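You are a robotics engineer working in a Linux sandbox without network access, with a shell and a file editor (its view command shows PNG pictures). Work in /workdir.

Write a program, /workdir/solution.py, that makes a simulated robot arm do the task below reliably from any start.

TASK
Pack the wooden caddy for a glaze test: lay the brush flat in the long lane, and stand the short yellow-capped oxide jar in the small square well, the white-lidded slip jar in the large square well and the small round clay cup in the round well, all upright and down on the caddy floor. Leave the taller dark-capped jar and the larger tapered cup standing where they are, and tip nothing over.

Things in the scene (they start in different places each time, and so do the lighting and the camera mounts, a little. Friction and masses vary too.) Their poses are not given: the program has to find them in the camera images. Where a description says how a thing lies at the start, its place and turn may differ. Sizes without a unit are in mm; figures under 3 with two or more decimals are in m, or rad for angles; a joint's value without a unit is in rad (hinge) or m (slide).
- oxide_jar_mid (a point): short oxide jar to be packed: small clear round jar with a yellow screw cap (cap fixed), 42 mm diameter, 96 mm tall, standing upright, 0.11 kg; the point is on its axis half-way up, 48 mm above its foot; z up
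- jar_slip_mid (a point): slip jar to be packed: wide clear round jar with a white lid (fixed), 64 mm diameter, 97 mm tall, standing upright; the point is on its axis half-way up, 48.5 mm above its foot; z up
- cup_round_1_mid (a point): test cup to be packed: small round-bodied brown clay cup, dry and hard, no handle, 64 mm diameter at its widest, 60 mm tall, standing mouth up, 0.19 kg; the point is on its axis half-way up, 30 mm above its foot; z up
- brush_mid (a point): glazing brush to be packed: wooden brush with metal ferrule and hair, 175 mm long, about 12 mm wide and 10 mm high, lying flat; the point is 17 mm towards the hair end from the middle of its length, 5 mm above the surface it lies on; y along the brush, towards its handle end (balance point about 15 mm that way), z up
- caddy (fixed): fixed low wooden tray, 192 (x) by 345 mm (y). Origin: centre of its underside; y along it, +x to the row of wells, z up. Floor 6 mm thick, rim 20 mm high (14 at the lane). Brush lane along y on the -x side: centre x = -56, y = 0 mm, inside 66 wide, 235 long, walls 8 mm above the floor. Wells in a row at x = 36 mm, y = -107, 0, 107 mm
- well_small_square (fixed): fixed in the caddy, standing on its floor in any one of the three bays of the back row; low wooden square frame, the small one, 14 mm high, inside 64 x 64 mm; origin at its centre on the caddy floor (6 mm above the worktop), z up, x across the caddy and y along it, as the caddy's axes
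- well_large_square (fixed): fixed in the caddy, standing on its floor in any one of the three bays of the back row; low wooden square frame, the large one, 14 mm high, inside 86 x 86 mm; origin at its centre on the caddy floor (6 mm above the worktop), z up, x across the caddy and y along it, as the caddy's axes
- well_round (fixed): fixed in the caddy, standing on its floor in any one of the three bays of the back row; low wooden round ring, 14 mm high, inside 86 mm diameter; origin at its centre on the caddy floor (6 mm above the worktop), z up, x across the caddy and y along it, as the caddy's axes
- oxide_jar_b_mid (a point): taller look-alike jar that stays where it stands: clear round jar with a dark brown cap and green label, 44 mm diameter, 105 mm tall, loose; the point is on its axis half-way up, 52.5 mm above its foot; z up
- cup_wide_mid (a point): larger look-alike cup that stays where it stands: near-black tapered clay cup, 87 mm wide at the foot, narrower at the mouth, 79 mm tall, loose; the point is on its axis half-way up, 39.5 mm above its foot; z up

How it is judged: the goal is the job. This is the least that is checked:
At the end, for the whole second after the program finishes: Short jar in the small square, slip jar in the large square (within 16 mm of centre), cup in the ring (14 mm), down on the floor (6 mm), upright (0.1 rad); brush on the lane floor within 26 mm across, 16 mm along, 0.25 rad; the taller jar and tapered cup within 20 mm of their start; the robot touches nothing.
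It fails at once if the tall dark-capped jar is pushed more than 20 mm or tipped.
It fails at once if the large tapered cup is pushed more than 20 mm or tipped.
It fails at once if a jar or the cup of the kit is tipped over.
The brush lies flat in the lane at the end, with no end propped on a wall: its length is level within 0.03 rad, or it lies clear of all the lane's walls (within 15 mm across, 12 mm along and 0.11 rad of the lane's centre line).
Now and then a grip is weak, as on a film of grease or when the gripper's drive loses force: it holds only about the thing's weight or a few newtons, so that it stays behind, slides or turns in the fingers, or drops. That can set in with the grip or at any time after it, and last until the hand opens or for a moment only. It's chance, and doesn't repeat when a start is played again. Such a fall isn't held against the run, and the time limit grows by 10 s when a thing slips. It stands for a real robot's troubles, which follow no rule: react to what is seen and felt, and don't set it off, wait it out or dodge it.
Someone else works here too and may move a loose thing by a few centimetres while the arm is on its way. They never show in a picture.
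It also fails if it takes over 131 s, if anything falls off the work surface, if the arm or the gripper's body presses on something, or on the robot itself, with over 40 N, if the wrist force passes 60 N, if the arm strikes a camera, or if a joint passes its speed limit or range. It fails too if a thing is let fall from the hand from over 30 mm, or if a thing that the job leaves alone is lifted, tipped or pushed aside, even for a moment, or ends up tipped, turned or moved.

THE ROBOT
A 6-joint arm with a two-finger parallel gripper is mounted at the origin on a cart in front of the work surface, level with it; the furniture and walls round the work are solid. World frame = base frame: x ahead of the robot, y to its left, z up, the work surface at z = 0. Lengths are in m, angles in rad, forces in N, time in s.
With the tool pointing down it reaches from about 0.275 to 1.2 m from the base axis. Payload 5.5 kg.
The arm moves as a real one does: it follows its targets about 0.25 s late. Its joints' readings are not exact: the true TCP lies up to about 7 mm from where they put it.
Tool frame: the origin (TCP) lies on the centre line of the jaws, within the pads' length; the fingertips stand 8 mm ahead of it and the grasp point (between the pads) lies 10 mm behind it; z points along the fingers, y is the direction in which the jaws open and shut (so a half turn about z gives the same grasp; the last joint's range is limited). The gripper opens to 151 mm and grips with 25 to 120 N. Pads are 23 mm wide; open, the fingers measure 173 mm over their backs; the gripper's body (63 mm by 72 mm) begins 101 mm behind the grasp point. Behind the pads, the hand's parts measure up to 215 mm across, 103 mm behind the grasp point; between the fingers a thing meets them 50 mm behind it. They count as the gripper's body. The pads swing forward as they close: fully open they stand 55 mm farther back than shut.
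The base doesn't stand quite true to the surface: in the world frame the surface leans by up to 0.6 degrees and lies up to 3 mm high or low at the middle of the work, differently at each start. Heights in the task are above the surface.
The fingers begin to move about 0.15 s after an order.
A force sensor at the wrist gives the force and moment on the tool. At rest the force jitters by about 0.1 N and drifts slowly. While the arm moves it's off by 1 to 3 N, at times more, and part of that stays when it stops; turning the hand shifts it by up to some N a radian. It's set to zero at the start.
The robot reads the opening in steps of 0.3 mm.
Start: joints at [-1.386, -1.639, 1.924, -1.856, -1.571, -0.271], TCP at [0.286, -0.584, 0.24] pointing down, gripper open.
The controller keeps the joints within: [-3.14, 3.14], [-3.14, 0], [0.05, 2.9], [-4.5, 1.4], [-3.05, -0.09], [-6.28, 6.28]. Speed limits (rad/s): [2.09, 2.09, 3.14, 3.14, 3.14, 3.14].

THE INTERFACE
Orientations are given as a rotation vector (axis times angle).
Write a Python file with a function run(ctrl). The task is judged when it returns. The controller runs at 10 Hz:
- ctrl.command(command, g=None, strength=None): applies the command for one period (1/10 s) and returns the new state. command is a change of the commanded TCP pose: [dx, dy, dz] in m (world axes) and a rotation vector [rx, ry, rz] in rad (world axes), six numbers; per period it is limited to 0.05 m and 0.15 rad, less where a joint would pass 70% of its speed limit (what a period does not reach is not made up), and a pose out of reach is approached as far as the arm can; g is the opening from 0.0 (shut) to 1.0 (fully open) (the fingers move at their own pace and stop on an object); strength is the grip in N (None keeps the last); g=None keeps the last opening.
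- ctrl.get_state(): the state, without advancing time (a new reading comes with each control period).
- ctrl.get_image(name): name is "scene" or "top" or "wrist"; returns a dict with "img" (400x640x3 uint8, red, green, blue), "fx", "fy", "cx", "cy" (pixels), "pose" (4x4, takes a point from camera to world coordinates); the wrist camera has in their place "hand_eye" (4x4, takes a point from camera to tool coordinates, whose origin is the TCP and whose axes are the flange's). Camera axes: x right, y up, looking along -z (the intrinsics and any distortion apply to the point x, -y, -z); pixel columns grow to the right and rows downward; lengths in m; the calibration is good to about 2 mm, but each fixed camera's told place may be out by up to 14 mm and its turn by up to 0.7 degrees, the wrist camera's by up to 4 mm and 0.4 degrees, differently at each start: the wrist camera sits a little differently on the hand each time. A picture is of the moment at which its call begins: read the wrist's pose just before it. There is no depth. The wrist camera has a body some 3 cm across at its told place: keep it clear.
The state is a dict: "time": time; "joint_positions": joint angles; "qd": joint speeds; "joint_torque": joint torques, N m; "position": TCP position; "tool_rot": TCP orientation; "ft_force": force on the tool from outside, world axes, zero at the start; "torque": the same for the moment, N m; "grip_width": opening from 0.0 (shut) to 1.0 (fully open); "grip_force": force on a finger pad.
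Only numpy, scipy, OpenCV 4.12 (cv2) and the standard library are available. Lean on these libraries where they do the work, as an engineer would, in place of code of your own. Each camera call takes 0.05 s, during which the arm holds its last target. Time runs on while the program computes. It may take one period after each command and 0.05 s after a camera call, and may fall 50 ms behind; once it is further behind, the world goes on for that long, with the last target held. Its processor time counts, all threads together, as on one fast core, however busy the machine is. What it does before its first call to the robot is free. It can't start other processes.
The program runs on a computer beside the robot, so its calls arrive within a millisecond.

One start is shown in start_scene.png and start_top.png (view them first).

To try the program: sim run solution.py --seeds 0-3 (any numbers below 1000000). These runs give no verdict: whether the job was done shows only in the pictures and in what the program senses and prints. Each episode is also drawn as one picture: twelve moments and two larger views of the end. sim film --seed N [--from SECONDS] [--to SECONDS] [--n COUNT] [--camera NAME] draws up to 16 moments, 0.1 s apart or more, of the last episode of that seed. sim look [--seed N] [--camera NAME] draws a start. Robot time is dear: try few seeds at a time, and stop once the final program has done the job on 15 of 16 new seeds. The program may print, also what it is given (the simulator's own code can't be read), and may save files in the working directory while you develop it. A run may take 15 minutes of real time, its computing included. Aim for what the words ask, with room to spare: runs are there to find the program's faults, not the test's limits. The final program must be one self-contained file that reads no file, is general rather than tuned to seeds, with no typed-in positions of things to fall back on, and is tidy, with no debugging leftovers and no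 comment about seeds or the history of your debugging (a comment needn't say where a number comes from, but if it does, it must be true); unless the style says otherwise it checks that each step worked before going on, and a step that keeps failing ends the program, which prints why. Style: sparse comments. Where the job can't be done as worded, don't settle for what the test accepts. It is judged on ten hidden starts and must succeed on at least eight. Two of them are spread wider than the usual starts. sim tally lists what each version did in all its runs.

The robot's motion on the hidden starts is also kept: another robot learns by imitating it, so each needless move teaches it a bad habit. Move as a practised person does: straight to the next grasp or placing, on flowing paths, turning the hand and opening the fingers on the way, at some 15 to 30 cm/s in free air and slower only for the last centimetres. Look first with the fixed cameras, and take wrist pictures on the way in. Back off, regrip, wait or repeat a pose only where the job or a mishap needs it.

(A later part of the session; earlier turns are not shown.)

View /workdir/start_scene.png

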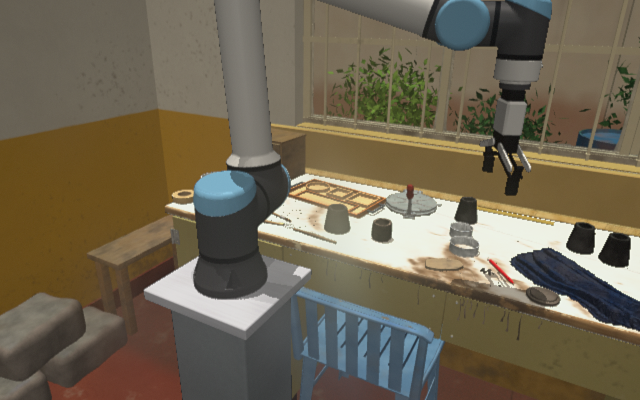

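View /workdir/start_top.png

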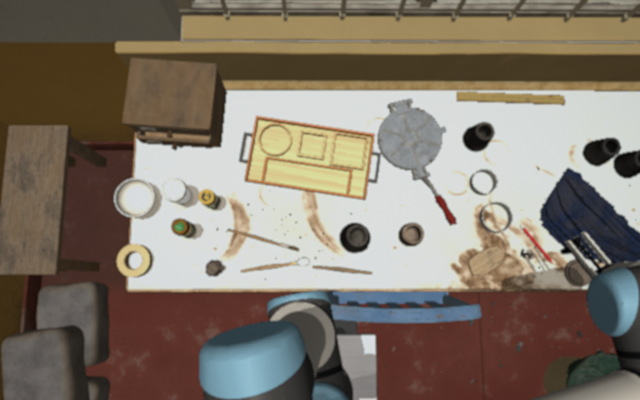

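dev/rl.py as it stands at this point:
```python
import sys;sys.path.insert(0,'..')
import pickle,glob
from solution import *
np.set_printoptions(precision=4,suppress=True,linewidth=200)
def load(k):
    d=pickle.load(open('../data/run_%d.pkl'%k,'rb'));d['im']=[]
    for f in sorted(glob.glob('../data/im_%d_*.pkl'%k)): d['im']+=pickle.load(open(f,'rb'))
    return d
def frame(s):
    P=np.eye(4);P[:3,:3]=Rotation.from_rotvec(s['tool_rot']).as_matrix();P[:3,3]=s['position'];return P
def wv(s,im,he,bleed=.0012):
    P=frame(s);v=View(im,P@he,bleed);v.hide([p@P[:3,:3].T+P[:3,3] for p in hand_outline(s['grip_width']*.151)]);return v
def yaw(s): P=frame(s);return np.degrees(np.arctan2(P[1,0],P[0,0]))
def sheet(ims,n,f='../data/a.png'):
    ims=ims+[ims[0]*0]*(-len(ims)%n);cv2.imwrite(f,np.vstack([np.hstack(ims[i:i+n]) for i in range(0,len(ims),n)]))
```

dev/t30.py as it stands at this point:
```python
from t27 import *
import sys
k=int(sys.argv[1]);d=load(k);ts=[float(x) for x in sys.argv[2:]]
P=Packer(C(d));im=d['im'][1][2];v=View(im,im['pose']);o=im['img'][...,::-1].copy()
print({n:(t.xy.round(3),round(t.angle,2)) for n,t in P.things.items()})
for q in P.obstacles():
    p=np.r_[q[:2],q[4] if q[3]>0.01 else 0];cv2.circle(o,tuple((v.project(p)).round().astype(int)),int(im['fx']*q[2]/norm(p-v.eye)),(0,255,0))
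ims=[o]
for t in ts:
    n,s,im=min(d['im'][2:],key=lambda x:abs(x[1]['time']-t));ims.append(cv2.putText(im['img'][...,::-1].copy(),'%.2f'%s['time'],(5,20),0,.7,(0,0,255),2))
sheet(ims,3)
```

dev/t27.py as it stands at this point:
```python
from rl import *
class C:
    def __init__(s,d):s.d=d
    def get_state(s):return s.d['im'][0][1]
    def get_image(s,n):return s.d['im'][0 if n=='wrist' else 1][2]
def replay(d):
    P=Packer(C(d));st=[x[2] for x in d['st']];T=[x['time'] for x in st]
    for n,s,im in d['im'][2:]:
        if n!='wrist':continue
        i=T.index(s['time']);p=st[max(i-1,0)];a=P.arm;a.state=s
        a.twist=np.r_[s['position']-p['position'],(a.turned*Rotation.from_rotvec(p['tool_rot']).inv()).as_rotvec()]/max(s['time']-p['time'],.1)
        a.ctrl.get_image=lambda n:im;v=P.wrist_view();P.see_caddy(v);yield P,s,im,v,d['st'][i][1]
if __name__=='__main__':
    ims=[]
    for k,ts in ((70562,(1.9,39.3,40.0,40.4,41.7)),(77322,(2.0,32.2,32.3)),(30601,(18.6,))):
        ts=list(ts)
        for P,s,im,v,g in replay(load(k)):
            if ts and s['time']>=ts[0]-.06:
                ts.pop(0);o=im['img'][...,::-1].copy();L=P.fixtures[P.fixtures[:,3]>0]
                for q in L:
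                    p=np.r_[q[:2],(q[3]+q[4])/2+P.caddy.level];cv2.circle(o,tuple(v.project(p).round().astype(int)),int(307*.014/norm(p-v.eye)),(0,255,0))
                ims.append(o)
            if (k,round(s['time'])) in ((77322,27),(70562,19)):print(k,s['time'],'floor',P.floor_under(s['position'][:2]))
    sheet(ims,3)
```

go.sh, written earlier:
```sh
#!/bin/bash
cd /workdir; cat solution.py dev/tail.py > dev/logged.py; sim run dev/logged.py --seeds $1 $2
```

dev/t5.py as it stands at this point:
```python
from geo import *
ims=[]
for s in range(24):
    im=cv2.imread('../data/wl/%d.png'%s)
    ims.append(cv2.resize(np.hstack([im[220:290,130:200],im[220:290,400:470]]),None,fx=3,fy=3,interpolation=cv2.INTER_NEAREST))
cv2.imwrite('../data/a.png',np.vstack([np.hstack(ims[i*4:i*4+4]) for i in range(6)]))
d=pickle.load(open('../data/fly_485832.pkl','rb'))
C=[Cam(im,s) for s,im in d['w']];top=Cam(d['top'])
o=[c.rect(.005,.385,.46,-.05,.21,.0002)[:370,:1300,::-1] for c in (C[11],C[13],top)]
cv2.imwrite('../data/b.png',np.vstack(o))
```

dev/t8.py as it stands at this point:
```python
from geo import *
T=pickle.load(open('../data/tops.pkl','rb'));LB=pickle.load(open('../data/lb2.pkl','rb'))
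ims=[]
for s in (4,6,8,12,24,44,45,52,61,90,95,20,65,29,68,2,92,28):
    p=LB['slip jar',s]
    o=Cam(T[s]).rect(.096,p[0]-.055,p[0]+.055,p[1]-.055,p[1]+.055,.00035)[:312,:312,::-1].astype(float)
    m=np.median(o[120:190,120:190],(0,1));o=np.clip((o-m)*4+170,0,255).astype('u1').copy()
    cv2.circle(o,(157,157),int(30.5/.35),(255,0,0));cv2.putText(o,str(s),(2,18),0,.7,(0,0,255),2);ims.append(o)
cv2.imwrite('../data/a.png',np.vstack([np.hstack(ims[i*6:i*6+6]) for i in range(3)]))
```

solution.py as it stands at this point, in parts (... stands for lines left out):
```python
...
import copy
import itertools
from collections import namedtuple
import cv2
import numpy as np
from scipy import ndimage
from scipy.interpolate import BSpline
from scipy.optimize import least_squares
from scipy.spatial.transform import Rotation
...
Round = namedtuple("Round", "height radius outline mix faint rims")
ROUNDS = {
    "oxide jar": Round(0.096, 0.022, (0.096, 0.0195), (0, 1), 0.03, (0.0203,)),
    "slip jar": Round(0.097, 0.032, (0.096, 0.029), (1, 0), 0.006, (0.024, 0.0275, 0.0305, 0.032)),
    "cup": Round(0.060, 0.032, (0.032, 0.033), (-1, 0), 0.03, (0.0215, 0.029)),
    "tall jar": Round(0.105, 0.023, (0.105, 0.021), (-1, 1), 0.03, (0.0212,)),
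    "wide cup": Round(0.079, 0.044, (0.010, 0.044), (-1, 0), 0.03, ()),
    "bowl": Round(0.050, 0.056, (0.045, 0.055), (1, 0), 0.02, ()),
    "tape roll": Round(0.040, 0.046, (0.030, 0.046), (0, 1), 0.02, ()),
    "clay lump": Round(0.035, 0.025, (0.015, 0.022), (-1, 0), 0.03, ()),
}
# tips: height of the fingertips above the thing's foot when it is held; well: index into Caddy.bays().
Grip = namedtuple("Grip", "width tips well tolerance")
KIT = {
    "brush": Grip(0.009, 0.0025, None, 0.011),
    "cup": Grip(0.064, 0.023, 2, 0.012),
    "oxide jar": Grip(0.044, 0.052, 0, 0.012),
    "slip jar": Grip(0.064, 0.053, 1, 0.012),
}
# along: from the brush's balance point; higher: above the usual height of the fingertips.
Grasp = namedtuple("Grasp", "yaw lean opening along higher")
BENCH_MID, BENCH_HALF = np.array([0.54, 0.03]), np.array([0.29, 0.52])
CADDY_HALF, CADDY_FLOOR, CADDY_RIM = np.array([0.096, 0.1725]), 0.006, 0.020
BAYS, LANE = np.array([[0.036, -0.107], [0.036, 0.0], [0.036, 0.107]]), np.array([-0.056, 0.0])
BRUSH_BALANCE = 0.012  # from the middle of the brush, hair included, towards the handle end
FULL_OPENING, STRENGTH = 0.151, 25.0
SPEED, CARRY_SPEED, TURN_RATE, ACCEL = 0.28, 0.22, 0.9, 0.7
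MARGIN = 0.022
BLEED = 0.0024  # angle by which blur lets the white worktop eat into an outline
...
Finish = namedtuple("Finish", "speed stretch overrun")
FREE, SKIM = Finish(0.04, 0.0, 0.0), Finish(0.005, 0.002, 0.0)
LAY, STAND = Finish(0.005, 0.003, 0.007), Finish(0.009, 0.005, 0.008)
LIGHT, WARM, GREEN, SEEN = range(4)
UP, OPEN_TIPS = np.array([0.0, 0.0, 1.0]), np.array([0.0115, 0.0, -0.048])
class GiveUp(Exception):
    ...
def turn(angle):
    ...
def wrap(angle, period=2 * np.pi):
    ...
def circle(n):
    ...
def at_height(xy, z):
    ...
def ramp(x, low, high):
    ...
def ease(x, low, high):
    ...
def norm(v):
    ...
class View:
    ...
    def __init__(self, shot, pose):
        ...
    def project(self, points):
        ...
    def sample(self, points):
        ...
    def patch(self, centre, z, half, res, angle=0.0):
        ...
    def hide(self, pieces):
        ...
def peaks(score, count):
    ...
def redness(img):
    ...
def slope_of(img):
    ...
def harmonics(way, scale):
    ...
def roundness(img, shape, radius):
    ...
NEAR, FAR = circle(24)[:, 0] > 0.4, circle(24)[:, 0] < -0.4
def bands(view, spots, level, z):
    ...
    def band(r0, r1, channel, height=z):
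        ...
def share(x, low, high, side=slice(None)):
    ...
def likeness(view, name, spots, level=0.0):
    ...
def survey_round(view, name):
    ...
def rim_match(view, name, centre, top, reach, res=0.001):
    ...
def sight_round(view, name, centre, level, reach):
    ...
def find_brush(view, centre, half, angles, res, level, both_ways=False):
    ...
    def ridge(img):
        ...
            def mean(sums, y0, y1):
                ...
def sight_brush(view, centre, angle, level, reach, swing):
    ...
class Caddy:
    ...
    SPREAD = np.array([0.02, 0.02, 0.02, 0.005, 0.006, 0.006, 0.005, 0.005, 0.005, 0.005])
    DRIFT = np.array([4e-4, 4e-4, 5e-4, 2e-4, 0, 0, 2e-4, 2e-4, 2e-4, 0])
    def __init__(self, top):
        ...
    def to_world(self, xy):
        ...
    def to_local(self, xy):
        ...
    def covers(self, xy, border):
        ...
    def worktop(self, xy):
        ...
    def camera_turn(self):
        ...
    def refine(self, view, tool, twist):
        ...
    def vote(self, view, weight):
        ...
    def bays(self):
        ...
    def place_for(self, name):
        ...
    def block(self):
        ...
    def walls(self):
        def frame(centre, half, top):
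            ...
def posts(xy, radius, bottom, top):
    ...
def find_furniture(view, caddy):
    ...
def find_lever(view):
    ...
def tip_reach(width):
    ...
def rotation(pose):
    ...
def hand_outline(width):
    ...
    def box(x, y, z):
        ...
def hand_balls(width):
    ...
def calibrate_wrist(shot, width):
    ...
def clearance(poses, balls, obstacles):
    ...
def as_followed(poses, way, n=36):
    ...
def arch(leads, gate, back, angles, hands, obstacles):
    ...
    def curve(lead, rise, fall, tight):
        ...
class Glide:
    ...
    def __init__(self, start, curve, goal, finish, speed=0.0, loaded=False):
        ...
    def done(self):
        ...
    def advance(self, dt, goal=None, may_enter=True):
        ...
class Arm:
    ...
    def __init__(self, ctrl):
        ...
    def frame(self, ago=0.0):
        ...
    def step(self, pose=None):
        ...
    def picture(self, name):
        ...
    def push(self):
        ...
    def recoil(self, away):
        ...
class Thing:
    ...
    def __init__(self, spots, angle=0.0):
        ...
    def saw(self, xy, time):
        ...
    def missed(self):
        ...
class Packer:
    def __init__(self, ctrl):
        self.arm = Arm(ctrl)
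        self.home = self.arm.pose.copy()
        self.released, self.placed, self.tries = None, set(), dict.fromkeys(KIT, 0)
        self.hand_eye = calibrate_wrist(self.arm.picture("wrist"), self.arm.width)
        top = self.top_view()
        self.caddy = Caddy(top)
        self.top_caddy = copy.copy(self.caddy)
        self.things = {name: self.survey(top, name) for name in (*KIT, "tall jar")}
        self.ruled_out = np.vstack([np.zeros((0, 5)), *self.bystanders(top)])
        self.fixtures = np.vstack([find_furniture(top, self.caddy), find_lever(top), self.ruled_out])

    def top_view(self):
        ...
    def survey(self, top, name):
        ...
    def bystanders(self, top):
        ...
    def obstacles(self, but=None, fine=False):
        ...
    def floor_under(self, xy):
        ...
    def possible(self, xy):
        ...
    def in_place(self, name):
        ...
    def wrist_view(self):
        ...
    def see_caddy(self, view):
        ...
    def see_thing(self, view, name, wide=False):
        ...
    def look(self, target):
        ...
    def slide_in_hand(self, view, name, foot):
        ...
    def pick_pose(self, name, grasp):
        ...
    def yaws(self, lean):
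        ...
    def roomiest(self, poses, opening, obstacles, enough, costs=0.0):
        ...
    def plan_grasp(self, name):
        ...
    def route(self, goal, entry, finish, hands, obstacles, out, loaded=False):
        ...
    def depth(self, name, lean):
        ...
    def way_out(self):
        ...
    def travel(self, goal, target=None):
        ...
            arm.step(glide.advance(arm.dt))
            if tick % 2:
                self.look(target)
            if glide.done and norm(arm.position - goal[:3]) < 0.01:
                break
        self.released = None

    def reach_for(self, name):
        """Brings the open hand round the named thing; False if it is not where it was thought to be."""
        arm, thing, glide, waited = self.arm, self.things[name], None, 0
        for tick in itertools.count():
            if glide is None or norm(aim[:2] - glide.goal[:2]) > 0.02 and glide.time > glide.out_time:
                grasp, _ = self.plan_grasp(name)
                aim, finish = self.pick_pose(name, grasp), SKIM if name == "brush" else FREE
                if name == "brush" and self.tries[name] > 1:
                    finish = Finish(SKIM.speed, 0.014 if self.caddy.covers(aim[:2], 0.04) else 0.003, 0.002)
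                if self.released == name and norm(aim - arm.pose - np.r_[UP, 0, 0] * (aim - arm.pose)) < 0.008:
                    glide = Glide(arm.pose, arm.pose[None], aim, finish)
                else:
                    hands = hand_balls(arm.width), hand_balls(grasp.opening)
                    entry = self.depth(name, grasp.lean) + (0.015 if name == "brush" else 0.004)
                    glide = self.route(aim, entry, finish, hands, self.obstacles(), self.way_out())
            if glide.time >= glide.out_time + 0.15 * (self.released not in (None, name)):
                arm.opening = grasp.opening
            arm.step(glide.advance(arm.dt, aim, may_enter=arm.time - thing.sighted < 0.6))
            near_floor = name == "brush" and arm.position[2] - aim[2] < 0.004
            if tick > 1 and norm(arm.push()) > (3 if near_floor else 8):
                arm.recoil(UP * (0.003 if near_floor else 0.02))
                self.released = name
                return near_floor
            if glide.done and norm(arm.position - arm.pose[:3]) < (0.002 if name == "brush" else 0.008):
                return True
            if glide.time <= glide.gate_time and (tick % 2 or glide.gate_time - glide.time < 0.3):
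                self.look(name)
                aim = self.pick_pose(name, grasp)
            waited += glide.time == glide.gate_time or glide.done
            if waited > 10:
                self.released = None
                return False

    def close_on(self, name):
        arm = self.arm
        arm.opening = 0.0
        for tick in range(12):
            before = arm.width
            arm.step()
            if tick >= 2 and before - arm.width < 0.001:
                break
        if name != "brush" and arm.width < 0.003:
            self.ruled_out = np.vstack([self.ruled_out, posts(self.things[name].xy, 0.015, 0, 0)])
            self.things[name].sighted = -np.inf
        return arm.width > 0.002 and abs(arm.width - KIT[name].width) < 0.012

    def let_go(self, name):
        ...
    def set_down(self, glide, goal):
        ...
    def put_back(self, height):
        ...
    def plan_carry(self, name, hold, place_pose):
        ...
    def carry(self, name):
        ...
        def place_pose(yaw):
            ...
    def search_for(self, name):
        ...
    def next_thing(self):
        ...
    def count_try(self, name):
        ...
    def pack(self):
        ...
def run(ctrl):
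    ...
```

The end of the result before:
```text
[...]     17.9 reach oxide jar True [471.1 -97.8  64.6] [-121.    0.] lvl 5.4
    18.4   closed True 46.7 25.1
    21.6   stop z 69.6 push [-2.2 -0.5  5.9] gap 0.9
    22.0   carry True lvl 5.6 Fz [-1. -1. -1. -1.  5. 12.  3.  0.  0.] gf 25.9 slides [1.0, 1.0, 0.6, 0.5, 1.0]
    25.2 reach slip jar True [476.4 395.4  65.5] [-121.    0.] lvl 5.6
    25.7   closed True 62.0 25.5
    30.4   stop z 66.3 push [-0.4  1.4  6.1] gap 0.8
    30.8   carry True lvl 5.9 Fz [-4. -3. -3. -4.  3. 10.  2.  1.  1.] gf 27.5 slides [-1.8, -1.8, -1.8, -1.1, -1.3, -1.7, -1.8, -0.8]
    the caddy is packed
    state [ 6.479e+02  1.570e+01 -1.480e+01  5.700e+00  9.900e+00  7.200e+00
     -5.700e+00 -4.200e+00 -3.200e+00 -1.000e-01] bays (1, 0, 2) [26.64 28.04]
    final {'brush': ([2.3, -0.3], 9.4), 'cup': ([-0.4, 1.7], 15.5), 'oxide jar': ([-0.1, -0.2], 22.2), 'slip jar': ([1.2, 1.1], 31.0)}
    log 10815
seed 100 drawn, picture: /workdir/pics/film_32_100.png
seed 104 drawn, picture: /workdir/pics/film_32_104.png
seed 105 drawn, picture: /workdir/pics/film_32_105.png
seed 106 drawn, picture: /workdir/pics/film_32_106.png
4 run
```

```bash
cd /workdir/dev; python - <<'E'
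from rl import *
for k,a,b in((95926,4.4,6),(43210,5.0,6.6),(43210,16.3,20.5)):
  d=load(k);z=None;print(k)
  pos=np.array(d['im'][0][1]['position'])
  for c,g,s in d['st']:
    pos=pos+c[:3]
    if a<s['time']<b: print('%.2f'%s['time'],'cmd %.1f'%(pos[2]*1000),(s['position']*1000).round(1),'w %.1f gf %.1f'%(s['grip_width']*151,s['grip_force']),s['ft_force'].round(1),[round(e[2]*1000,1) for e in d['ev'] if e[1]=='slide' and e[0]==s['time'] and e[2]])
d=load(95926)
for e in d['ev']: print(round(e[0],2),e[2]['brush'],e[4])
E
python t30.py 95926 2.6 3.0 3.4 3.7 4.2; cd ..; sim film --seed 100 --from 5.0 --to 5.8 --n 4 --camera wrist
```

View /workdir/data/a.png

View /workdir/pics/film_32_100.png

```text
95926
4.50 cmd 13.4 [422.7 178.1  18.5] w 29.1 gf 0.0 [0.5 0.4 0.3] []
4.60 cmd 12.6 [422.6 178.2  16.1] w 29.1 gf 0.0 [-0.1 -0.2 -0.3] []
4.70 cmd 12.0 [422.5 178.3  14.5] w 29.1 gf 0.0 [-0.1 -0.1 -0. ] []
4.80 cmd 11.5 [422.5 178.3  13.3] w 29.1 gf 0.0 [-0.   0.4  0.8] []
4.90 cmd 11.0 [422.5 178.3  12.5] w 29.1 gf 0.0 [-0.2  0.1  0.6] []
5.00 cmd 10.6 [422.5 178.3  11.8] w 29.1 gf 0.0 [-0.4  0.3  0.5] []
5.10 cmd 10.3 [422.5 178.3  11.3] w 29.1 gf 0.0 [-0.4  0.   0.3] []
5.20 cmd 10.1 [422.5 178.4  10.8] w 29.1 gf 0.0 [-0.2 -0.   0.6] []
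5.30 cmd 10.0 [422.5 178.3  10.5] w 29.1 gf 0.0 [-0.4 -0.1  0.4] []
5.40 cmd 10.0 [422.5 178.3  10.3] w 29.1 gf 0.4 [-0.6  0.   0.9] []
5.50 cmd 10.0 [423.  178.3  10.6] w 23.2 gf 29.2 [-14.4  -1.   49.7] []
5.60 cmd 10.0 [422.7 178.2  10.9] w 21.0 gf 25.5 [-26.3  -3.7  51. ] []
5.70 cmd 10.0 [422.7 178.2  10.8] w 21.0 gf 25.2 [-26.6  -3.5  51. ] []
5.80 cmd 12.0 [422.7 178.2  10.9] w 20.7 gf 20.8 [-23.3  -3.1  45.2] []
43210
5.07 cmd 15.4 [434.5 143.5  16.2] w 29.1 gf 0.0 [ 0.1 -0.3  0.1] []
5.17 cmd 15.2 [434.5 143.5  15.8] w 29.1 gf 0.0 [-0.2 -0.1 -0. ] []
5.27 cmd 15.2 [434.5 143.5  15.6] w 29.1 gf 0.0 [-0.2 -0.  -0.1] []
5.37 cmd 15.2 [434.5 143.5  15.4] w 22.6 gf 0.0 [-0.  -0.3  0. ] []
5.47 cmd 15.2 [434.6 143.5  15.4] w 7.3 gf 24.8 [-5.2  1.2 19.3] []
5.57 cmd 15.2 [434.9 143.5  15.6] w 7.0 gf 24.7 [-1.4  0.4  7.3] []
5.67 cmd 17.3 [434.9 143.5  15.6] w 6.7 gf 25.5 [0.6 0.1 2.1] []
5.82 cmd 22.2 [434.5 143.5  16.4] w 9.5 gf 1.1 [0.7 0.3 0. ] []
5.92 cmd 28.2 [434.5 143.5  18.5] w 7.5 gf 1.1 [0.5 0.5 1. ] []
6.07 cmd 41.2 [434.5 143.5  24.1] w 0.0 gf 0.0 [ 0.3  0.3 -1. ] []
6.17 cmd 41.2 [434.5 143.4  30. ] w -0.0 gf 0.0 [-0.6  0.2 -0.3] []
6.27 cmd 41.2 [434.8 143.4  35.3] w 6.4 gf 0.0 [0.  0.4 0. ] []
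6.37 cmd 41.2 [434.8 143.4  38.3] w 22.3 gf 0.0 [0.  0.2 0.3] []
6.47 cmd 41.2 [434.6 143.4  39.8] w 24.9 gf 0.0 [-0.2  0.   0.6] []
43210
16.37 cmd 29.1 [447.9 322.2  29.6] w 67.6 gf 0.0 [-0.4 -0.1 -0.1] []
16.47 cmd 29.1 [448.4 322.3  29.8] w 61.2 gf 25.0 [-3.3 -1.1 10.9] []
16.57 cmd 29.1 [448.4 322.4  29.7] w 61.2 gf 25.2 [-3.6 -1.3 12.3] []
16.67 cmd 31.1 [448.4 322.4  29.7] w 60.9 gf 27.4 [0.3 0.1 3.6] [1.5]
16.82 cmd 36.1 [448.  322.2  30.4] w 60.9 gf 24.7 [0.2 0.3 0.2] [2.0]
16.97 cmd 45.8 [447.9 322.2  33.5] w 60.9 gf 17.4 [ 0.9 -0.6  0.3] [5.3]
17.12 cmd 61.3 [448.  322.2  40.2] w 59.8 gf 23.7 [ 0.1  0.1 -0.4] [12.0]
17.27 cmd 47.2 [448.1 322.2  50.6] w 59.5 gf 28.6 [ 0.6  0.1 -0.8] []
17.37 cmd 45.9 [448.3 322.3  51.6] w 59.5 gf 28.6 [ 0.4 -0.4 -1.3] []
17.47 cmd 44.7 [448.  322.2  49.4] w 59.5 gf 28.6 [-0.1  0.2 -1.8] []
17.57 cmd 43.8 [447.8 322.1  47.3] w 59.5 gf 28.6 [ 0.2 -0.  -2. ] []
17.67 cmd 42.9 [447.8 322.1  45.7] w 59.5 gf 28.6 [-0.1  0.  -2.1] []
17.77 cmd 42.0 [447.8 322.1  44.4] w 59.5 gf 28.6 [ 0.1  0.5 -2.4] []
17.87 cmd 41.1 [447.8 322.1  43.3] w 59.5 gf 28.6 [-0.2  0.1 -2. ] []
17.97 cmd 40.2 [447.8 322.1  42.3] w 59.5 gf 28.6 [-0.2  0.2 -1.6] []
18.07 cmd 39.3 [447.8 322.1  41.4] w 59.5 gf 28.6 [ 0.1 -0.3 -1.6] []
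18.17 cmd 38.4 [447.8 322.1  40.5] w 59.5 gf 29.6 [-3.2 -1.   8. ] []
18.27 cmd 41.0 [448.4 322.3  40.4] w 59.5 gf 30.5 [-4.2 -1.4 16.9] []
18.37 cmd 41.0 [448.4 322.4  40.5] w 59.5 gf 29.2 [0.8 0.5 4.2] []
18.47 cmd 41.0 [448.  322.2  40.5] w 65.9 gf 0.0 [-0.2 -0.3  0.1] []
18.57 cmd 41.0 [447.8 322.1  40.7] w 79.6 gf 0.0 [-0.1 -0.2 -0.1] []
18.67 cmd 41.0 [447.8 322.1  40.9] w 79.9 gf 0.0 [ 0.1  0.  -0.1] []
18.82 cmd 49.1 [447.7 322.1  41.2] w 79.9 gf 0.0 [-0.2  0.  -0.6] []
18.92 cmd 63.0 [447.6 322.   43.9] w 79.9 gf 0.0 [ 0.   0.7 -0.9] []
19.07 cmd 88.7 [447.8 322.1  54.4] w 79.9 gf 0.0 [-0.8  0.6 -2.8] []
19.17 cmd 98.6 [447.9 322.1  66.5] w 79.9 gf 0.0 [-1.1  0.5  0.1] []
19.32 cmd 105.4 [448.3 322.3  85.2] w 90.0 gf 0.0 [-0.4 -0.1  0.6] []
19.42 cmd 104.2 [448.1 322.3  93.9] w 90.0 gf 0.0 [0.  0.1 0.7] []
19.57 cmd 94.9 [447.9 322.3 100.6] w 90.0 gf 0.0 [ 0.3 -0.2  0.1] []
19.72 cmd 77.6 [447.7 322.3  98.1] w 90.0 gf 0.0 [-0.1 -0.2  1.2] []
19.87 cmd 53.6 [447.6 322.4  87.1] w 90.0 gf 0.0 [ 0.2 -1.   1.1] []
19.97 cmd 43.0 [447.8 322.5  74.9] w 90.0 gf 0.0 [-0.5 -0.6  0. ] []
20.07 cmd 35.5 [447.6 322.4  61.5] w 90.0 gf 0.0 [-0.   0.4 -0.9] []
20.17 cmd 30.3 [447.5 322.4  50.1] w 90.0 gf 0.0 [-0.3  0.3 -0.4] []
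20.27 cmd 29.1 [447.3 322.4  41.3] w 90.0 gf 0.0 [-0.1  0.6 -0.5] []
20.37 cmd 29.1 [447.2 322.4  35.5] w 90.0 gf 0.0 [ 0.2  0.3 -0.7] []
20.47 cmd 29.1 [447.1 322.4  32.2] w 90.0 gf 0.0 [0.3 0.2 0. ] []
0.8 (array([0.4101, 0.1527]), np.float64(0.3141592653589793), -inf) (array([0.6349, 0.0299]), np.float64(-0.15646257990185367), np.float64(4.0378792177290276e-07))
1.05 (array([0.4101, 0.1527]), np.float64(0.3141592653589793), -inf) (array([0.6349, 0.0299]), np.float64(-0.15646257990185367), np.float64(4.0378792177290276e-07))
1.3 (array([0.4101, 0.1527]), np.float64(0.3141592653589793), -inf) (array([0.6349, 0.0299]), np.float64(-0.15646257990185367), np.float64(4.0378792177290276e-07))
1.55 (array([0.4101, 0.1527]), np.float64(0.3141592653589793), -inf) (array([0.6349, 0.0299]), np.float64(-0.15646257990185367), np.float64(4.0378792177290276e-07))
1.8 (array([0.4101, 0.1527]), np.float64(0.3141592653589793), -inf) (array([0.6349, 0.0299]), np.float64(-0.15646257990185367), np.float64(4.0378792177290276e-07))
2.05 (array([0.4101, 0.1527]), np.float64(0.3141592653589793), -inf) (array([0.6349, 0.0299]), np.float64(-0.15646257990185367), np.float64(4.0378792177290276e-07))
2.3 (array([0.4101, 0.1527]), np.float64(0.3141592653589793), -inf) (array([0.6349, 0.0299]), np.float64(-0.15646257990185367), np.float64(4.0378792177290276e-07))
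2.55 (array([0.4101, 0.1527]), np.float64(0.3141592653589793), -inf) (array([0.6349, 0.0299]), np.float64(-0.15646257990185367), np.float64(4.0378792177290276e-07))
2.8 (array([0.4279, 0.177 ]), np.float64(0.3141592653589793), -inf) (array([0.6522, 0.0534]), np.float64(-0.1602470926386287), np.float64(-0.0020744707789964365))
3.05 (array([0.4273, 0.1757]), np.float64(0.3141592653589793), -inf) (array([0.6513, 0.0516]), np.float64(-0.1623234784875237), np.float64(0.0004386912300989535))
3.3 (array([0.4279, 0.1758]), np.float64(0.3141592653589793), -inf) (array([0.6517, 0.0513]), np.float64(-0.1641912196447653), np.float64(0.0007957243127149875))
3.45 (array([0.4278, 0.1759]), np.float64(0.3141592653589793), -inf) (array([0.6516, 0.0514]), np.float64(-0.16438355839833046), np.float64(0.0008042691177053866))
3.6 (array([0.4277, 0.176 ]), np.float64(0.3141592653589793), -inf) (array([0.6515, 0.0515]), np.float64(-0.16419431459424902), np.float64(0.0006773076786101926))
3.75 (array([0.4225, 0.1783]), np.float64(0.2641592653589795), 3.75) (array([0.6512, 0.0511]), np.float64(-0.16384759780638825), np.float64(0.0004743932741069089))
{'brush': (array([0.41 , 0.153]), np.float64(0.31)), 'cup': (array([ 0.458, -0.172]), 0.0), 'oxide jar': (array([0.454, 0.218]), 0.0), 'slip jar': (array([0.46 , 0.332]), 0.0), 'tall jar': (array([ 0.348, -0.288]), 0.0)}
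picture: /workdir/pics/part_5_100.png
```

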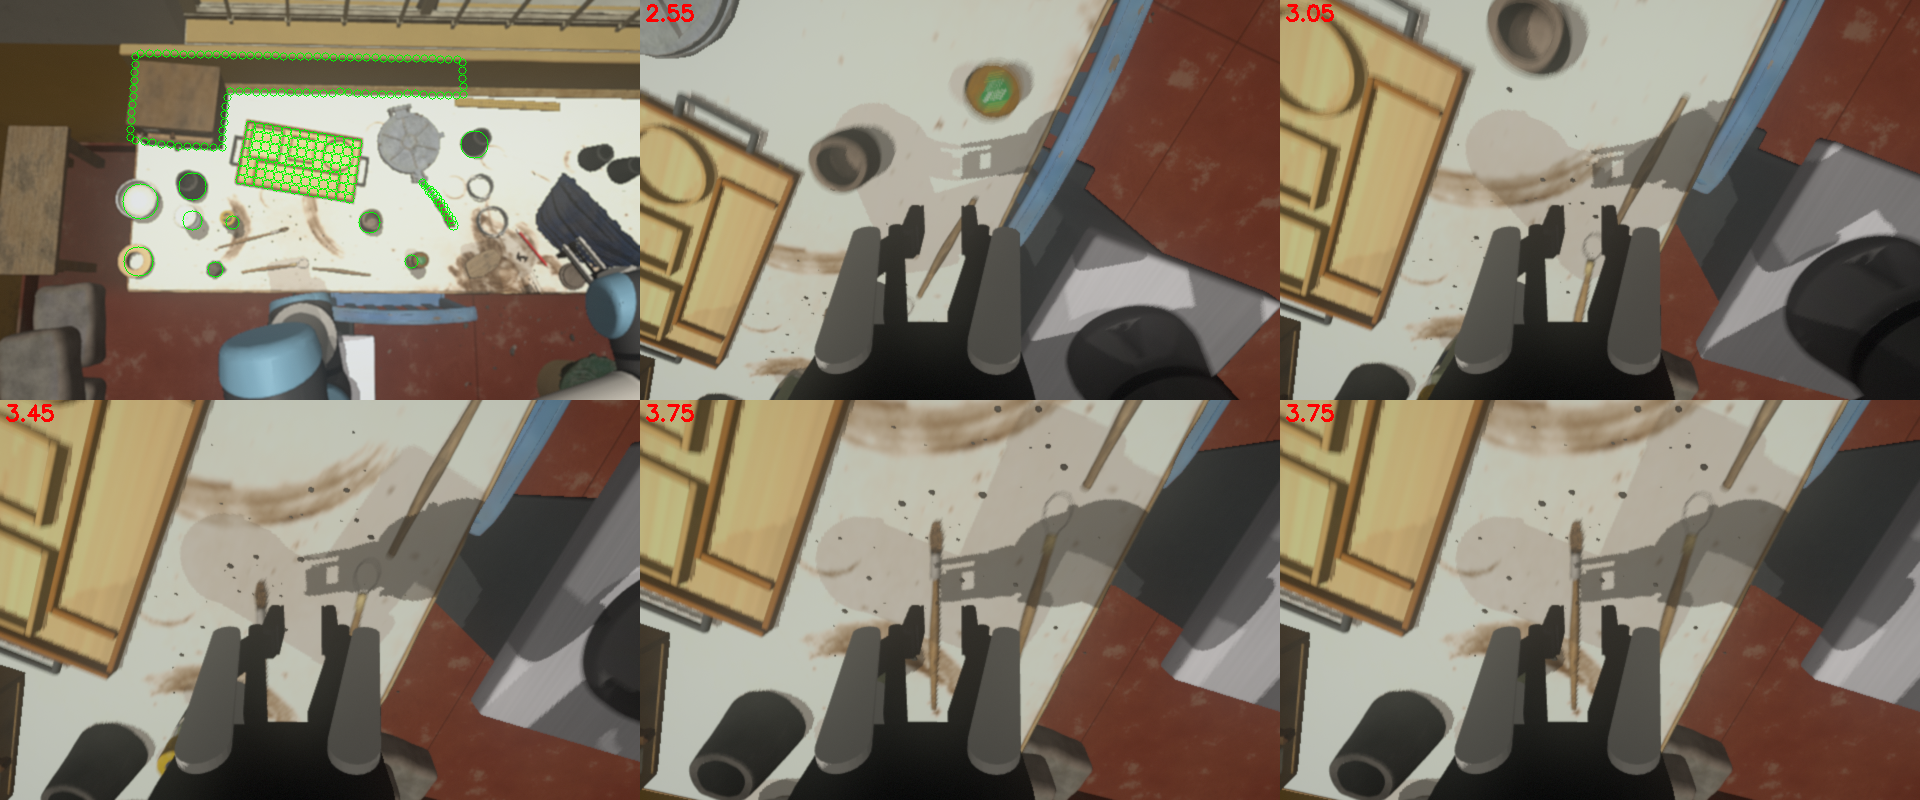

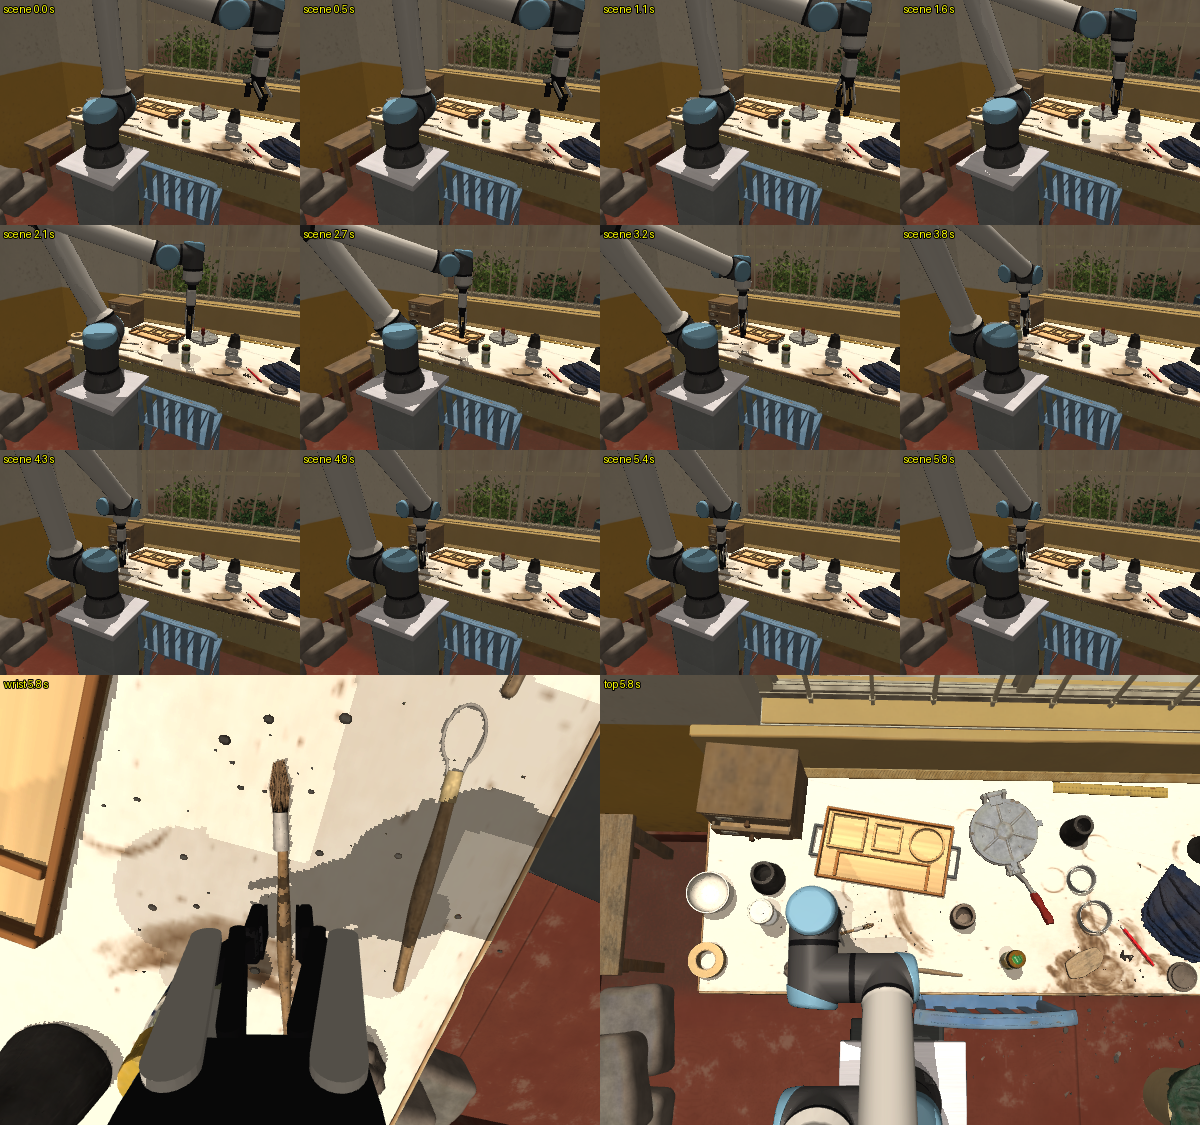

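```bash
cd /workdir/dev; cat > t42.py <<'E'
from t27 import *
import solution as S
f=S.find_brush;last=[]
def g(*a,**k): r=f(*a,**k);last.append(r);return r
S.find_brush=g
ims=[]
for k in (43210,24197):
  d=load(k);e0=[e for e in d['ev'] if e[1]=='look' and e[0]<5][-1];xy,a,_=e0[2]['brush']
  for P,s,im,v,_ in replay(d):
    if 6.2<s['time']<7.7:
        e=[e for e in d['ev'] if e[0]==s['time'] and e[1]=='look']
        fl=P.floor_under(xy);ol=at_height(xy + np.outer(np.linspace(-0.1, 0.05, 12), turn(a)[:, 1]), fl)
        r=sight_brush(v,xy,a,fl,.06,.3);print(k,round(s['time'],2),s['position'][2].round(3),v.sample(ol)[:,SEEN].mean(),last[-1],r is not None,e and e[0][2]['brush'])
        if len(ims)<3: ims.append((im['img'][...,::-1]*(.5+.5*v.img[...,3:])).astype('u1'))
sheet(ims,3,'../data/b.png')
E
python t42.py; python t30.py 87035 18.0 20; python -c "
import cv2,numpy as np
cv2.imwrite('../data/a.png',np.vstack([cv2.imread('../data/a.png'),cv2.imread('../data/b.png')]))"
```

View /workdir/data/a.png

```text
43210 6.47 0.04 1.0 (np.float64(2.0402688452066515), array([0.4371, 0.1318]), np.float64(0.24434609527920603)) True (array([0.437 , 0.1318]), np.float64(0.24434609527920603), 6.4667)
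43210 6.72 0.044 1.0 (np.float64(2.035219681797883), array([0.4361, 0.1315]), np.float64(0.25934609527920616)) True (array([0.437 , 0.1318]), np.float64(0.24434609527920603), 6.7167)
43210 6.97 0.064 1.0 (np.float64(1.9799989055032314), array([0.4369, 0.1317]), np.float64(0.23934609527920614)) True (array([0.437 , 0.1318]), np.float64(0.24434609527920603), 6.9667)
43210 7.12 0.077 1.0 (np.float64(1.9613839414639347), array([0.4381, 0.132 ]), np.float64(0.22934609527920635)) True (array([0.4377, 0.132 ]), np.float64(0.2293460952792059), 7.1167)
43210 7.27 0.079 1.0 (np.float64(1.9599364198782503), array([0.438, 0.132]), np.float64(0.22434609527920646)) True (array([0.4379, 0.1313]), np.float64(0.21434609527920578), 7.2667)
24197 6.65 0.041 1.0 (np.float64(2.066319558371753), array([0.473 , 0.1245]), np.float64(-0.07471975511965967)) True (array([0.473 , 0.1246]), np.float64(-0.07471975511965967), 6.65)
24197 6.9 0.045 1.0 (np.float64(2.0624790069922594), array([0.4729, 0.1246]), np.float64(-0.05971975511965999)) True (array([0.473 , 0.1246]), np.float64(-0.059719755119659546), 6.9)
24197 7.15 0.065 1.0 (np.float64(2.0707801071955605), array([0.473 , 0.1245]), np.float64(-0.07471975511965967)) True (array([0.473 , 0.1246]), np.float64(-0.07471975511965967), 7.15)
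24197 7.3 0.078 1.0 (np.float64(2.072507001024026), array([0.473 , 0.1245]), np.float64(-0.07471975511965967)) True (array([0.473 , 0.1246]), np.float64(-0.07471975511965967), 7.3)
24197 7.45 0.08 1.0 (np.float64(2.0772699239009462), array([0.473 , 0.1245]), np.float64(-0.07471975511965967)) True (array([0.473 , 0.1246]), np.float64(-0.07471975511965967), 7.45)
{'brush': (array([ 0.475, -0.044]), np.float64(0.24)), 'cup': (array([0.412, 0.172]), 0.0), 'oxide jar': (array([ 0.378, -0.206]), 0.0), 'slip jar': (array([0.432, 0.39 ]), 0.0), 'tall jar': (array([ 0.446, -0.148]), 0.0)}
```

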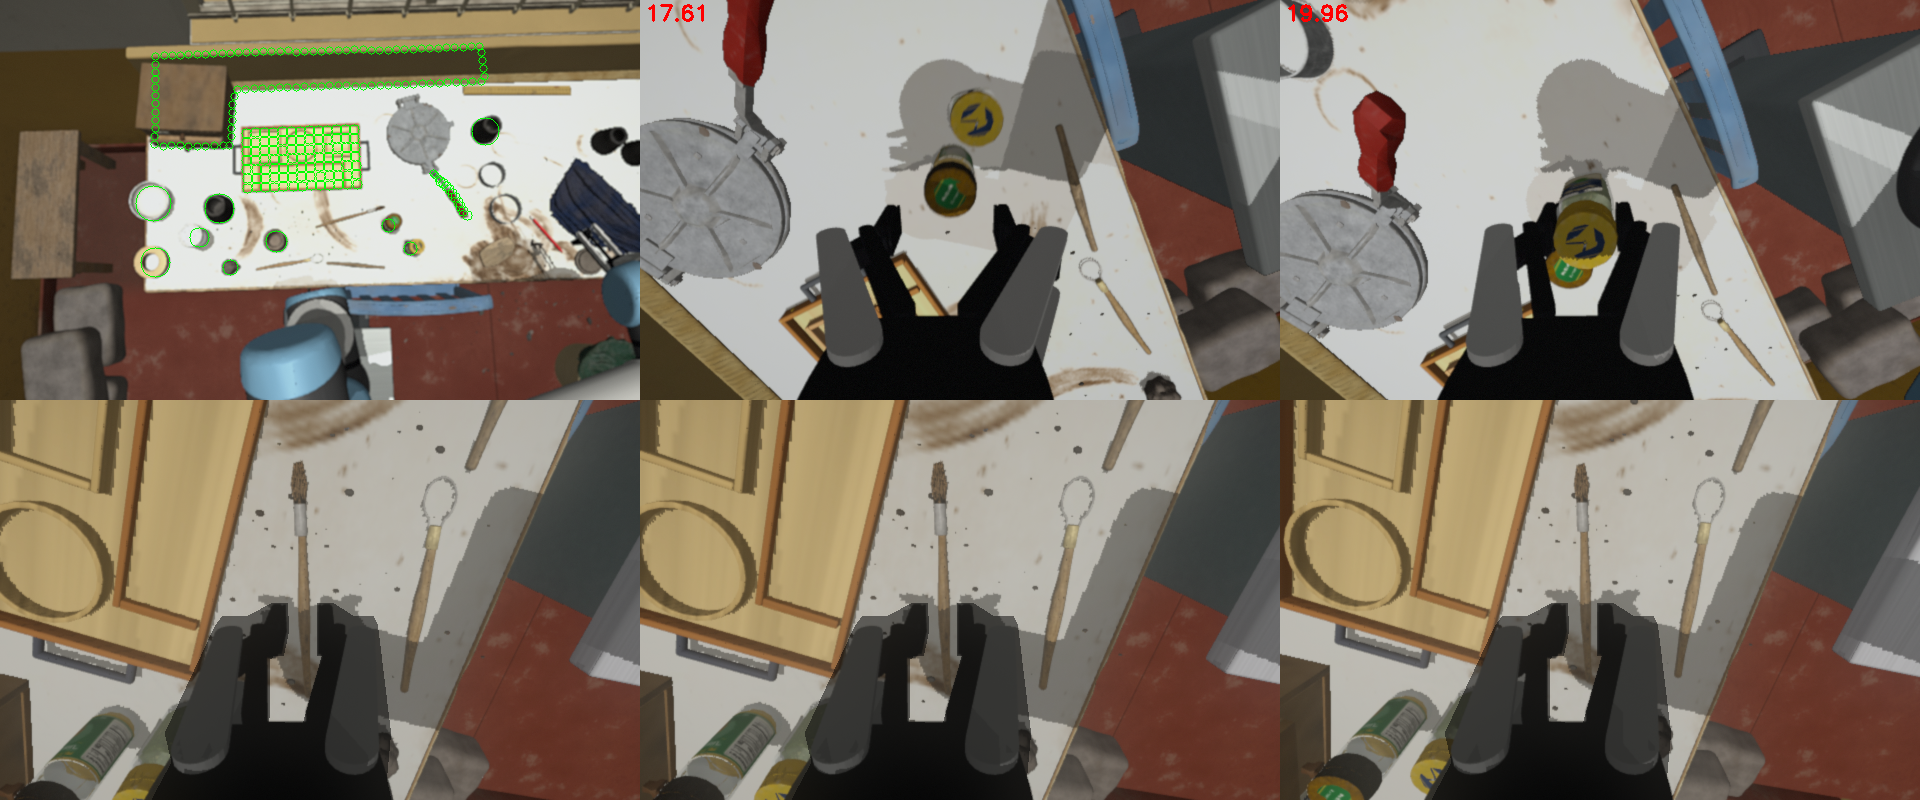

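```bash
cd /workdir && python - <<'E'
s=open('solution.py').read()
def rep(a,b):
    global s
    assert s.count(a)==1,(s.count(a),a)
    s=s.replace(a,b)
i=s.index('    def reach_for');j=s.index('    def close_on')
s=s[:i]+'''    def plan_reach(self, name):
        """Chooses the grasp and the glide to it; after a slip, the same grasp again if the thing is still below."""
        arm, finish = self.arm, SKIM if name == "brush" else FREE
        if name == "brush" and self.tries[name] > 2:
            finish = Finish(SKIM.speed, 0.014 if self.caddy.covers(self.things[name].xy, 0.04) else 0.003, 0.002)
        if self.released == name and not self.grasp.lean:
            aim = self.pick_pose(name, self.grasp)
            if norm(aim[:2] - arm.pose[:2]) < 0.008 and abs(aim[3] - arm.pose[3]) < 0.1:
                return Glide(arm.pose, np.r_[aim[:2], arm.pose[2], aim[3:]][None], aim, finish)
        self.grasp = grasp = self.plan_grasp(name)[0]
        entry = self.depth(name, grasp.lean) + (0.015 if name == "brush" else 0.004)
        hands = hand_balls(arm.width), hand_balls(grasp.opening)
        return self.route(self.pick_pose(name, grasp), entry, finish, hands, self.obstacles(), self.way_out())

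    def reach_for(self, name):
        """Brings the open hand round the named thing; False if it is not where it was thought to be."""
        arm, thing, waited = self.arm, self.things[name], 0
        glide = self.plan_reach(name)
        aim = glide.goal
        for tick in itertools.count():
            if norm(aim[:2] - glide.goal[:2]) > 0.02 and glide.time > glide.out_time:
                glide = self.plan_reach(name)
                aim = glide.goal
            near_floor = name == "brush" and arm.position[2] - aim[2] < 0.005
            if near_floor:
                # The pads swing forward as they close, so most of that is done while touch is still watched for.
                arm.opening = KIT[name].width + 0.006
            elif self.released in (None, name) or glide.time >= glide.out_time + 0.15:
                arm.opening = self.grasp.opening
            arm.step(glide.advance(arm.dt, aim, may_enter=arm.time - thing.sighted < 0.6))
            if tick > 1 and norm(arm.push()) > (3 if near_floor else 8):
                arm.recoil(UP * (0.0025 if near_floor else 0.02))
                self.released = name
                return near_floor
            if glide.done and norm(arm.position - arm.pose[:3]) < (0.002 if name == "brush" else 0.008):
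                return True
            if glide.time <= glide.gate_time and (tick % 2 or glide.gate_time - glide.time < 0.3):
                self.look(name)
                aim = self.pick_pose(name, self.grasp)
            waited += glide.time == glide.gate_time or glide.done
            if waited > 10:
                self.released = None
                return False

'''+s[j:]
rep("self.released, self.placed, self.tries = None, set(), dict.fromkeys(KIT, 0)","self.grasp, self.released, self.placed, self.tries = None, None, set(), dict.fromkeys(KIT, 0)")
rep('"brush": Grip(0.009, 0.0025,','"brush": Grip(0.009, 0.003,')
rep("return arm.width > 0.002 and abs(arm.width - KIT[name].width) < 0.012","return abs(arm.width - KIT[name].width) < min(0.012, 0.8 * KIT[name].width)")
open('solution.py','w').write(s)
E
dev/go.sh 100,107-109
```

```text
seed 100: ran (33.09 s, 0.54 s of it while the program computed)
  peaks (forces smoothed over 0.04 s; joint_speed as a share of its limit): {'wrist_N': 21.49, 'joint_speed': 0.42}
  printed:
    5.2   stop z 11.2 push [-1.3  0.   5.5] gap 0.0
    5.3 reach brush True [422.6 178.3  11.2] [-75.   0.] lvl 0.4
    5.7   closed True 6.7 25.6
    10.2   stop z 18.6 push [-2.5  0.6  8.1] gap -2.9
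    10.6   carry True lvl 4.0 Fz [ 0.  0.  0. -0.  8. 13.  4.  0.  0.] gf 25.6 slides []
    12.7 reach cup True [ 468.1 -155.3   39.9] [-99.   0.] lvl 5.3
    13.2   closed True 60.3 24.6
    16.0   stop z 39.1 push [-4.9  1.5 13.9] gap 3.8
    16.4   carry True lvl 5.1 Fz [-1. -1. -1. -1. 13. 22.  9.  1.  1.] gf 26.9 slides [5.5, 5.9, 6.2, 7.1, 7.8]
    19.3 reach oxide jar True [465.2 239.7  64.4] [-99.   0.] lvl 2.0
    19.8   closed True 41.9 25.5
    23.1   stop z 66.0 push [-2.4  0.8  9.2] gap 2.7
    23.5   carry True lvl 0.8 Fz [-1. -1. -1. -1.  9. 15.  5.  1.  1.] gf 25.7 slides [0.4, 0.7, 0.8, -0.4, -1.2, -1.2]
    26.2 reach slip jar True [468.7 349.4  64.6] [-139.    0.] lvl 1.5
    26.7   closed True 62.0 24.4
    30.3   stop z 63.5 push [-0.9 -0.2  2.7] gap 2.3
    30.7   carry True lvl 1.9 Fz [-4. -4. -3. -4. -1.  8.  2.  0.  0.] gf 27.5 slides [-2.6, -2.6, -2.2, -0.0, -2.3, -2.9, -2.8]
    the caddy is packed
    state [ 645.4   49.1 -162.5    3.    -8.9   -1.4    7.    -0.8    1.1   10. ] bays (1, 2, 0) [28.73 31.29]
    final {'brush': ([1.2, -1.4], 10.8), 'cup': ([2.1, -0.5], 16.6), 'oxide jar': ([2.0, 2.4], 23.7), 'slip jar': ([2.6, 2.7], 30.9)}
    log 95926
seed 107: ran (32.52 s, 0.52 s of it while the program computed)
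  peaks (forces smoothed over 0.04 s; joint_speed as a share of its limit): {'wrist_N': 15.5, 'joint_speed': 0.42}
  printed:
    5.3 reach brush True [440.  171.5  16. ] [-79.   0.] lvl 5.7
    5.7   closed True 6.1 24.8
    8.7   stop z 22.2 push [-1.9  0.6  6.8] gap 1.3
    9.1   carry True lvl 4.1 Fz [ 0.  0.  0. -0.  7. 12.  4.  0.  0.] gf 23.5 slides []
    11.4 reach cup True [ 552.7 -206.2   32.9] [-56.   0.] lvl 4.1
    11.9   closed True 61.7 26.0
    14.9   stop z 35.2 push [-2.8  1.2 10.5] gap 1.1
    15.3   carry True lvl 3.8 Fz [-2. -2. -2. -2.  9. 16.  5.  0.  0.] gf 27.0 slides [3.6, 3.7, 3.9, 3.7, 3.5]
    18.2 reach oxide jar True [540.5 307.5  64.5] [-56.   0.] lvl 3.5
    18.7   closed True 45.8 25.7
    21.9   stop z 66.9 push [-1.8  0.7  7.7] gap 1.1
    22.3   carry True lvl 3.3 Fz [-1. -0. -1. -1.  7. 13.  5.  0.  0.] gf 25.8 slides [0.6, 1.0, 1.1, 1.0, 1.3, 1.2]
    25.1 reach slip jar True [457.8 324.5  61.2] [-106.    0.] lvl 3.3
    25.6   closed True 62.0 25.4
    29.7   stop z 64.0 push [-2.2  1.1 11.1] gap 0.4
    30.1   carry True lvl 3.5 Fz [-3. -3. -3. -3.  8. 14.  6.  0.  0.] gf 27.4 slides [0.5, 0.6, -1.7, 0.3, 0.5, 0.7, 0.6]
    the caddy is packed
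    state [641.   44.2  75.4   3.3   1.5  -1.7  -4.4  -7.5   4.6   0. ] bays (2, 1, 0) [26.82 28.39]
    final {'brush': ([1.1, 1.5], 9.3), 'cup': ([1.0, -0.5], 15.5), 'oxide jar': ([0.0, 1.5], 22.5), 'slip jar': ([1.0, 0.3], 30.3)}
    log 45960
seed 108: ran (40.43 s, 0.53 s of it while the program computed)
  peaks (forces smoothed over 0.04 s; joint_speed as a share of its limit): {'wrist_N': 18.84, 'joint_speed': 0.32}; upsets: ['oxide_jar was moved 27 mm at 2.4 s']
  printed:
    5.2 reach brush True [483.6 131.6  19.7] [-101.    0.] lvl 8.9
    5.6   closed True 6.1 27.0
    6.1   carry False lvl 9.0 Fz [-0.  0.  2.  7. 16.  4. -0.  0. -1.] gf 0.0 slides []
    the brush slipped in the hand
    8.1 reach brush True [483.  131.7  19.8] [-99.   0.] lvl 9.1
    8.5   closed True 5.9 27.0
    9.0   carry False lvl 9.0 Fz [-0. -0.  1.  7. 16.  4. -0.  1. -1.] gf 0.0 slides []
    the brush slipped in the hand
    11.6 reach brush True [482.5 131.9  17.8] [-97.   0.] lvl 9.1
    12.0   closed True 7.3 25.0
    15.2   stop z 24.7 push [-3.1  0.4  9.3] gap -0.8
    15.6   carry True lvl 9.0 Fz [-0. -1. -1. -0.  9. 15.  5.  0.  0.] gf 25.0 slides []
    18.2 reach cup True [417.4 381.4  38.3] [-93.   0.] lvl 8.6
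    18.7   closed True 61.5 25.2
    23.4   stop z 40.1 push [-3.1  1.2  9.9] gap 2.2
    23.8   carry True lvl 8.1 Fz [-2. -2. -2. -2.  8. 16.  5. -0. -0.] gf 27.0 slides [2.9, 2.9, 2.9, 2.9, 3.3, 3.0, 2.7, 3.4]
    26.0 reach oxide jar True [472.1 -78.7  66.3] [-93.   0.] lvl 8.1
    26.4   closed True 46.9 24.9
    30.0   stop z 73.0 push [-3.9 -0.4 13.9] gap 1.0
    30.4   carry True lvl 8.3 Fz [-1. -1. -1. -1. 13. 20.  8.  0.  0.] gf 25.9 slides [1.5, 1.5, 1.5, 1.6, 1.8, 1.4]
    30.4     arch gap [16.  16.  23.3] apex 241.1 cpu 0.04
    33.0 reach slip jar True [549.4 368.1  69.6] [-93.   0.] lvl 8.1
    33.5   closed True 62.0 25.3
    33.5     arch gap [50.4 14.4 14.4] apex 229.1 cpu 0.08
    37.6   stop z 69.8 push [-1.   0.8  3.4] gap 1.2
    38.0   carry True lvl 8.1 Fz [-4. -4. -4. -4. -1.  8.  1. -0. -0.] gf 27.5 slides [0.6, 0.7, 0.9, 0.5, 0.3, 1.0, 0.7, 1.0]
    the caddy is packed
    state [ 6.454e+02  5.260e+01 -5.380e+01  7.900e+00  1.070e+01  5.400e+00
     -1.100e+00 -4.000e+00 -4.500e+00 -1.000e-01] bays (2, 1, 0) [37.92 41.86]
    final {'brush': ([0.3, -1.1], 15.8), 'cup': ([0.9, -0.6], 24.0), 'oxide jar': ([0.4, -2.4], 30.6), 'slip jar': ([-0.6, 0.9], 38.2)}
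    log 97047
seed 109: ran (32.91 s, 0.51 s of it while the program computed)
  peaks (forces smoothed over 0.04 s; joint_speed as a share of its limit): {'wrist_N': 16.08, 'joint_speed': 0.36}
  printed:
    5.3 reach brush True [497.8 163.7  18.3] [-96.   0.] lvl 7.5
    5.7   closed True 6.1 24.8
    8.4   stop z 25.6 push [-0.9  0.3  5.3] gap 1.6
    8.8   carry True lvl 7.2 Fz [-0. -0. -0. -0.  5. 11.  3.  0. -0.] gf 23.5 slides []
    11.4 reach cup True [384.2 396.7  35.2] [-94.   0.] lvl 7.3
    11.9   closed True 61.2 25.3
    16.6   stop z 40.9 push [-2.9  1.3 10.5] gap 2.8
    17.0   carry True lvl 7.1 Fz [-2. -2. -2. -2.  8. 16.  5.  0.  0.] gf 27.0 slides [1.8, 1.8, 1.8, 1.7, 1.8, 1.9, 2.4, 2.2]
    19.9 reach oxide jar True [419.1 246.   66.4] [-94.   0.] lvl 7.1
    20.4   closed True 43.0 25.2
    23.6   stop z 71.0 push [-2.6 -0.1 11.6] gap 1.8
    24.0   carry True lvl 6.9 Fz [-1. -1. -1. -1. 10. 17.  7.  0.  0.] gf 25.7 slides [1.4, 1.6, 1.6, 1.3, 1.6, 1.6]
    26.5 reach slip jar True [426.  -20.5  67. ] [-94.   0.] lvl 7.0
    27.0   closed True 62.0 24.9
    30.1   stop z 69.0 push [-1.1 -0.1  4.6] gap 1.7
    30.5   carry True lvl 7.1 Fz [-3. -3. -3. -3.  1.  9.  1.  1.  1.] gf 27.4 slides [3.4, 3.7, 3.8, 3.6, 4.0]
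    the caddy is packed
    state [ 6.248e+02  4.740e+01 -5.970e+01  6.800e+00  3.400e+00 -7.200e+00
      1.400e+00 -5.800e+00 -5.100e+00 -4.000e-01] bays (2, 1, 0) [40.66 44.61]
    final {'brush': ([0.4, -1.3], 9.0), 'cup': ([0.9, 0.7], 17.2), 'oxide jar': ([0.1, 1.1], 24.2), 'slip jar': ([-0.2, -0.9], 30.7)}
    log 33959
seed 100 drawn, picture: /workdir/pics/film_36_100.png
seed 107 drawn, picture: /workdir/pics/film_36_107.png
seed 108 drawn, picture: /workdir/pics/film_36_108.png
seed 109 drawn, picture: /workdir/pics/film_36_109.png
4 run
```

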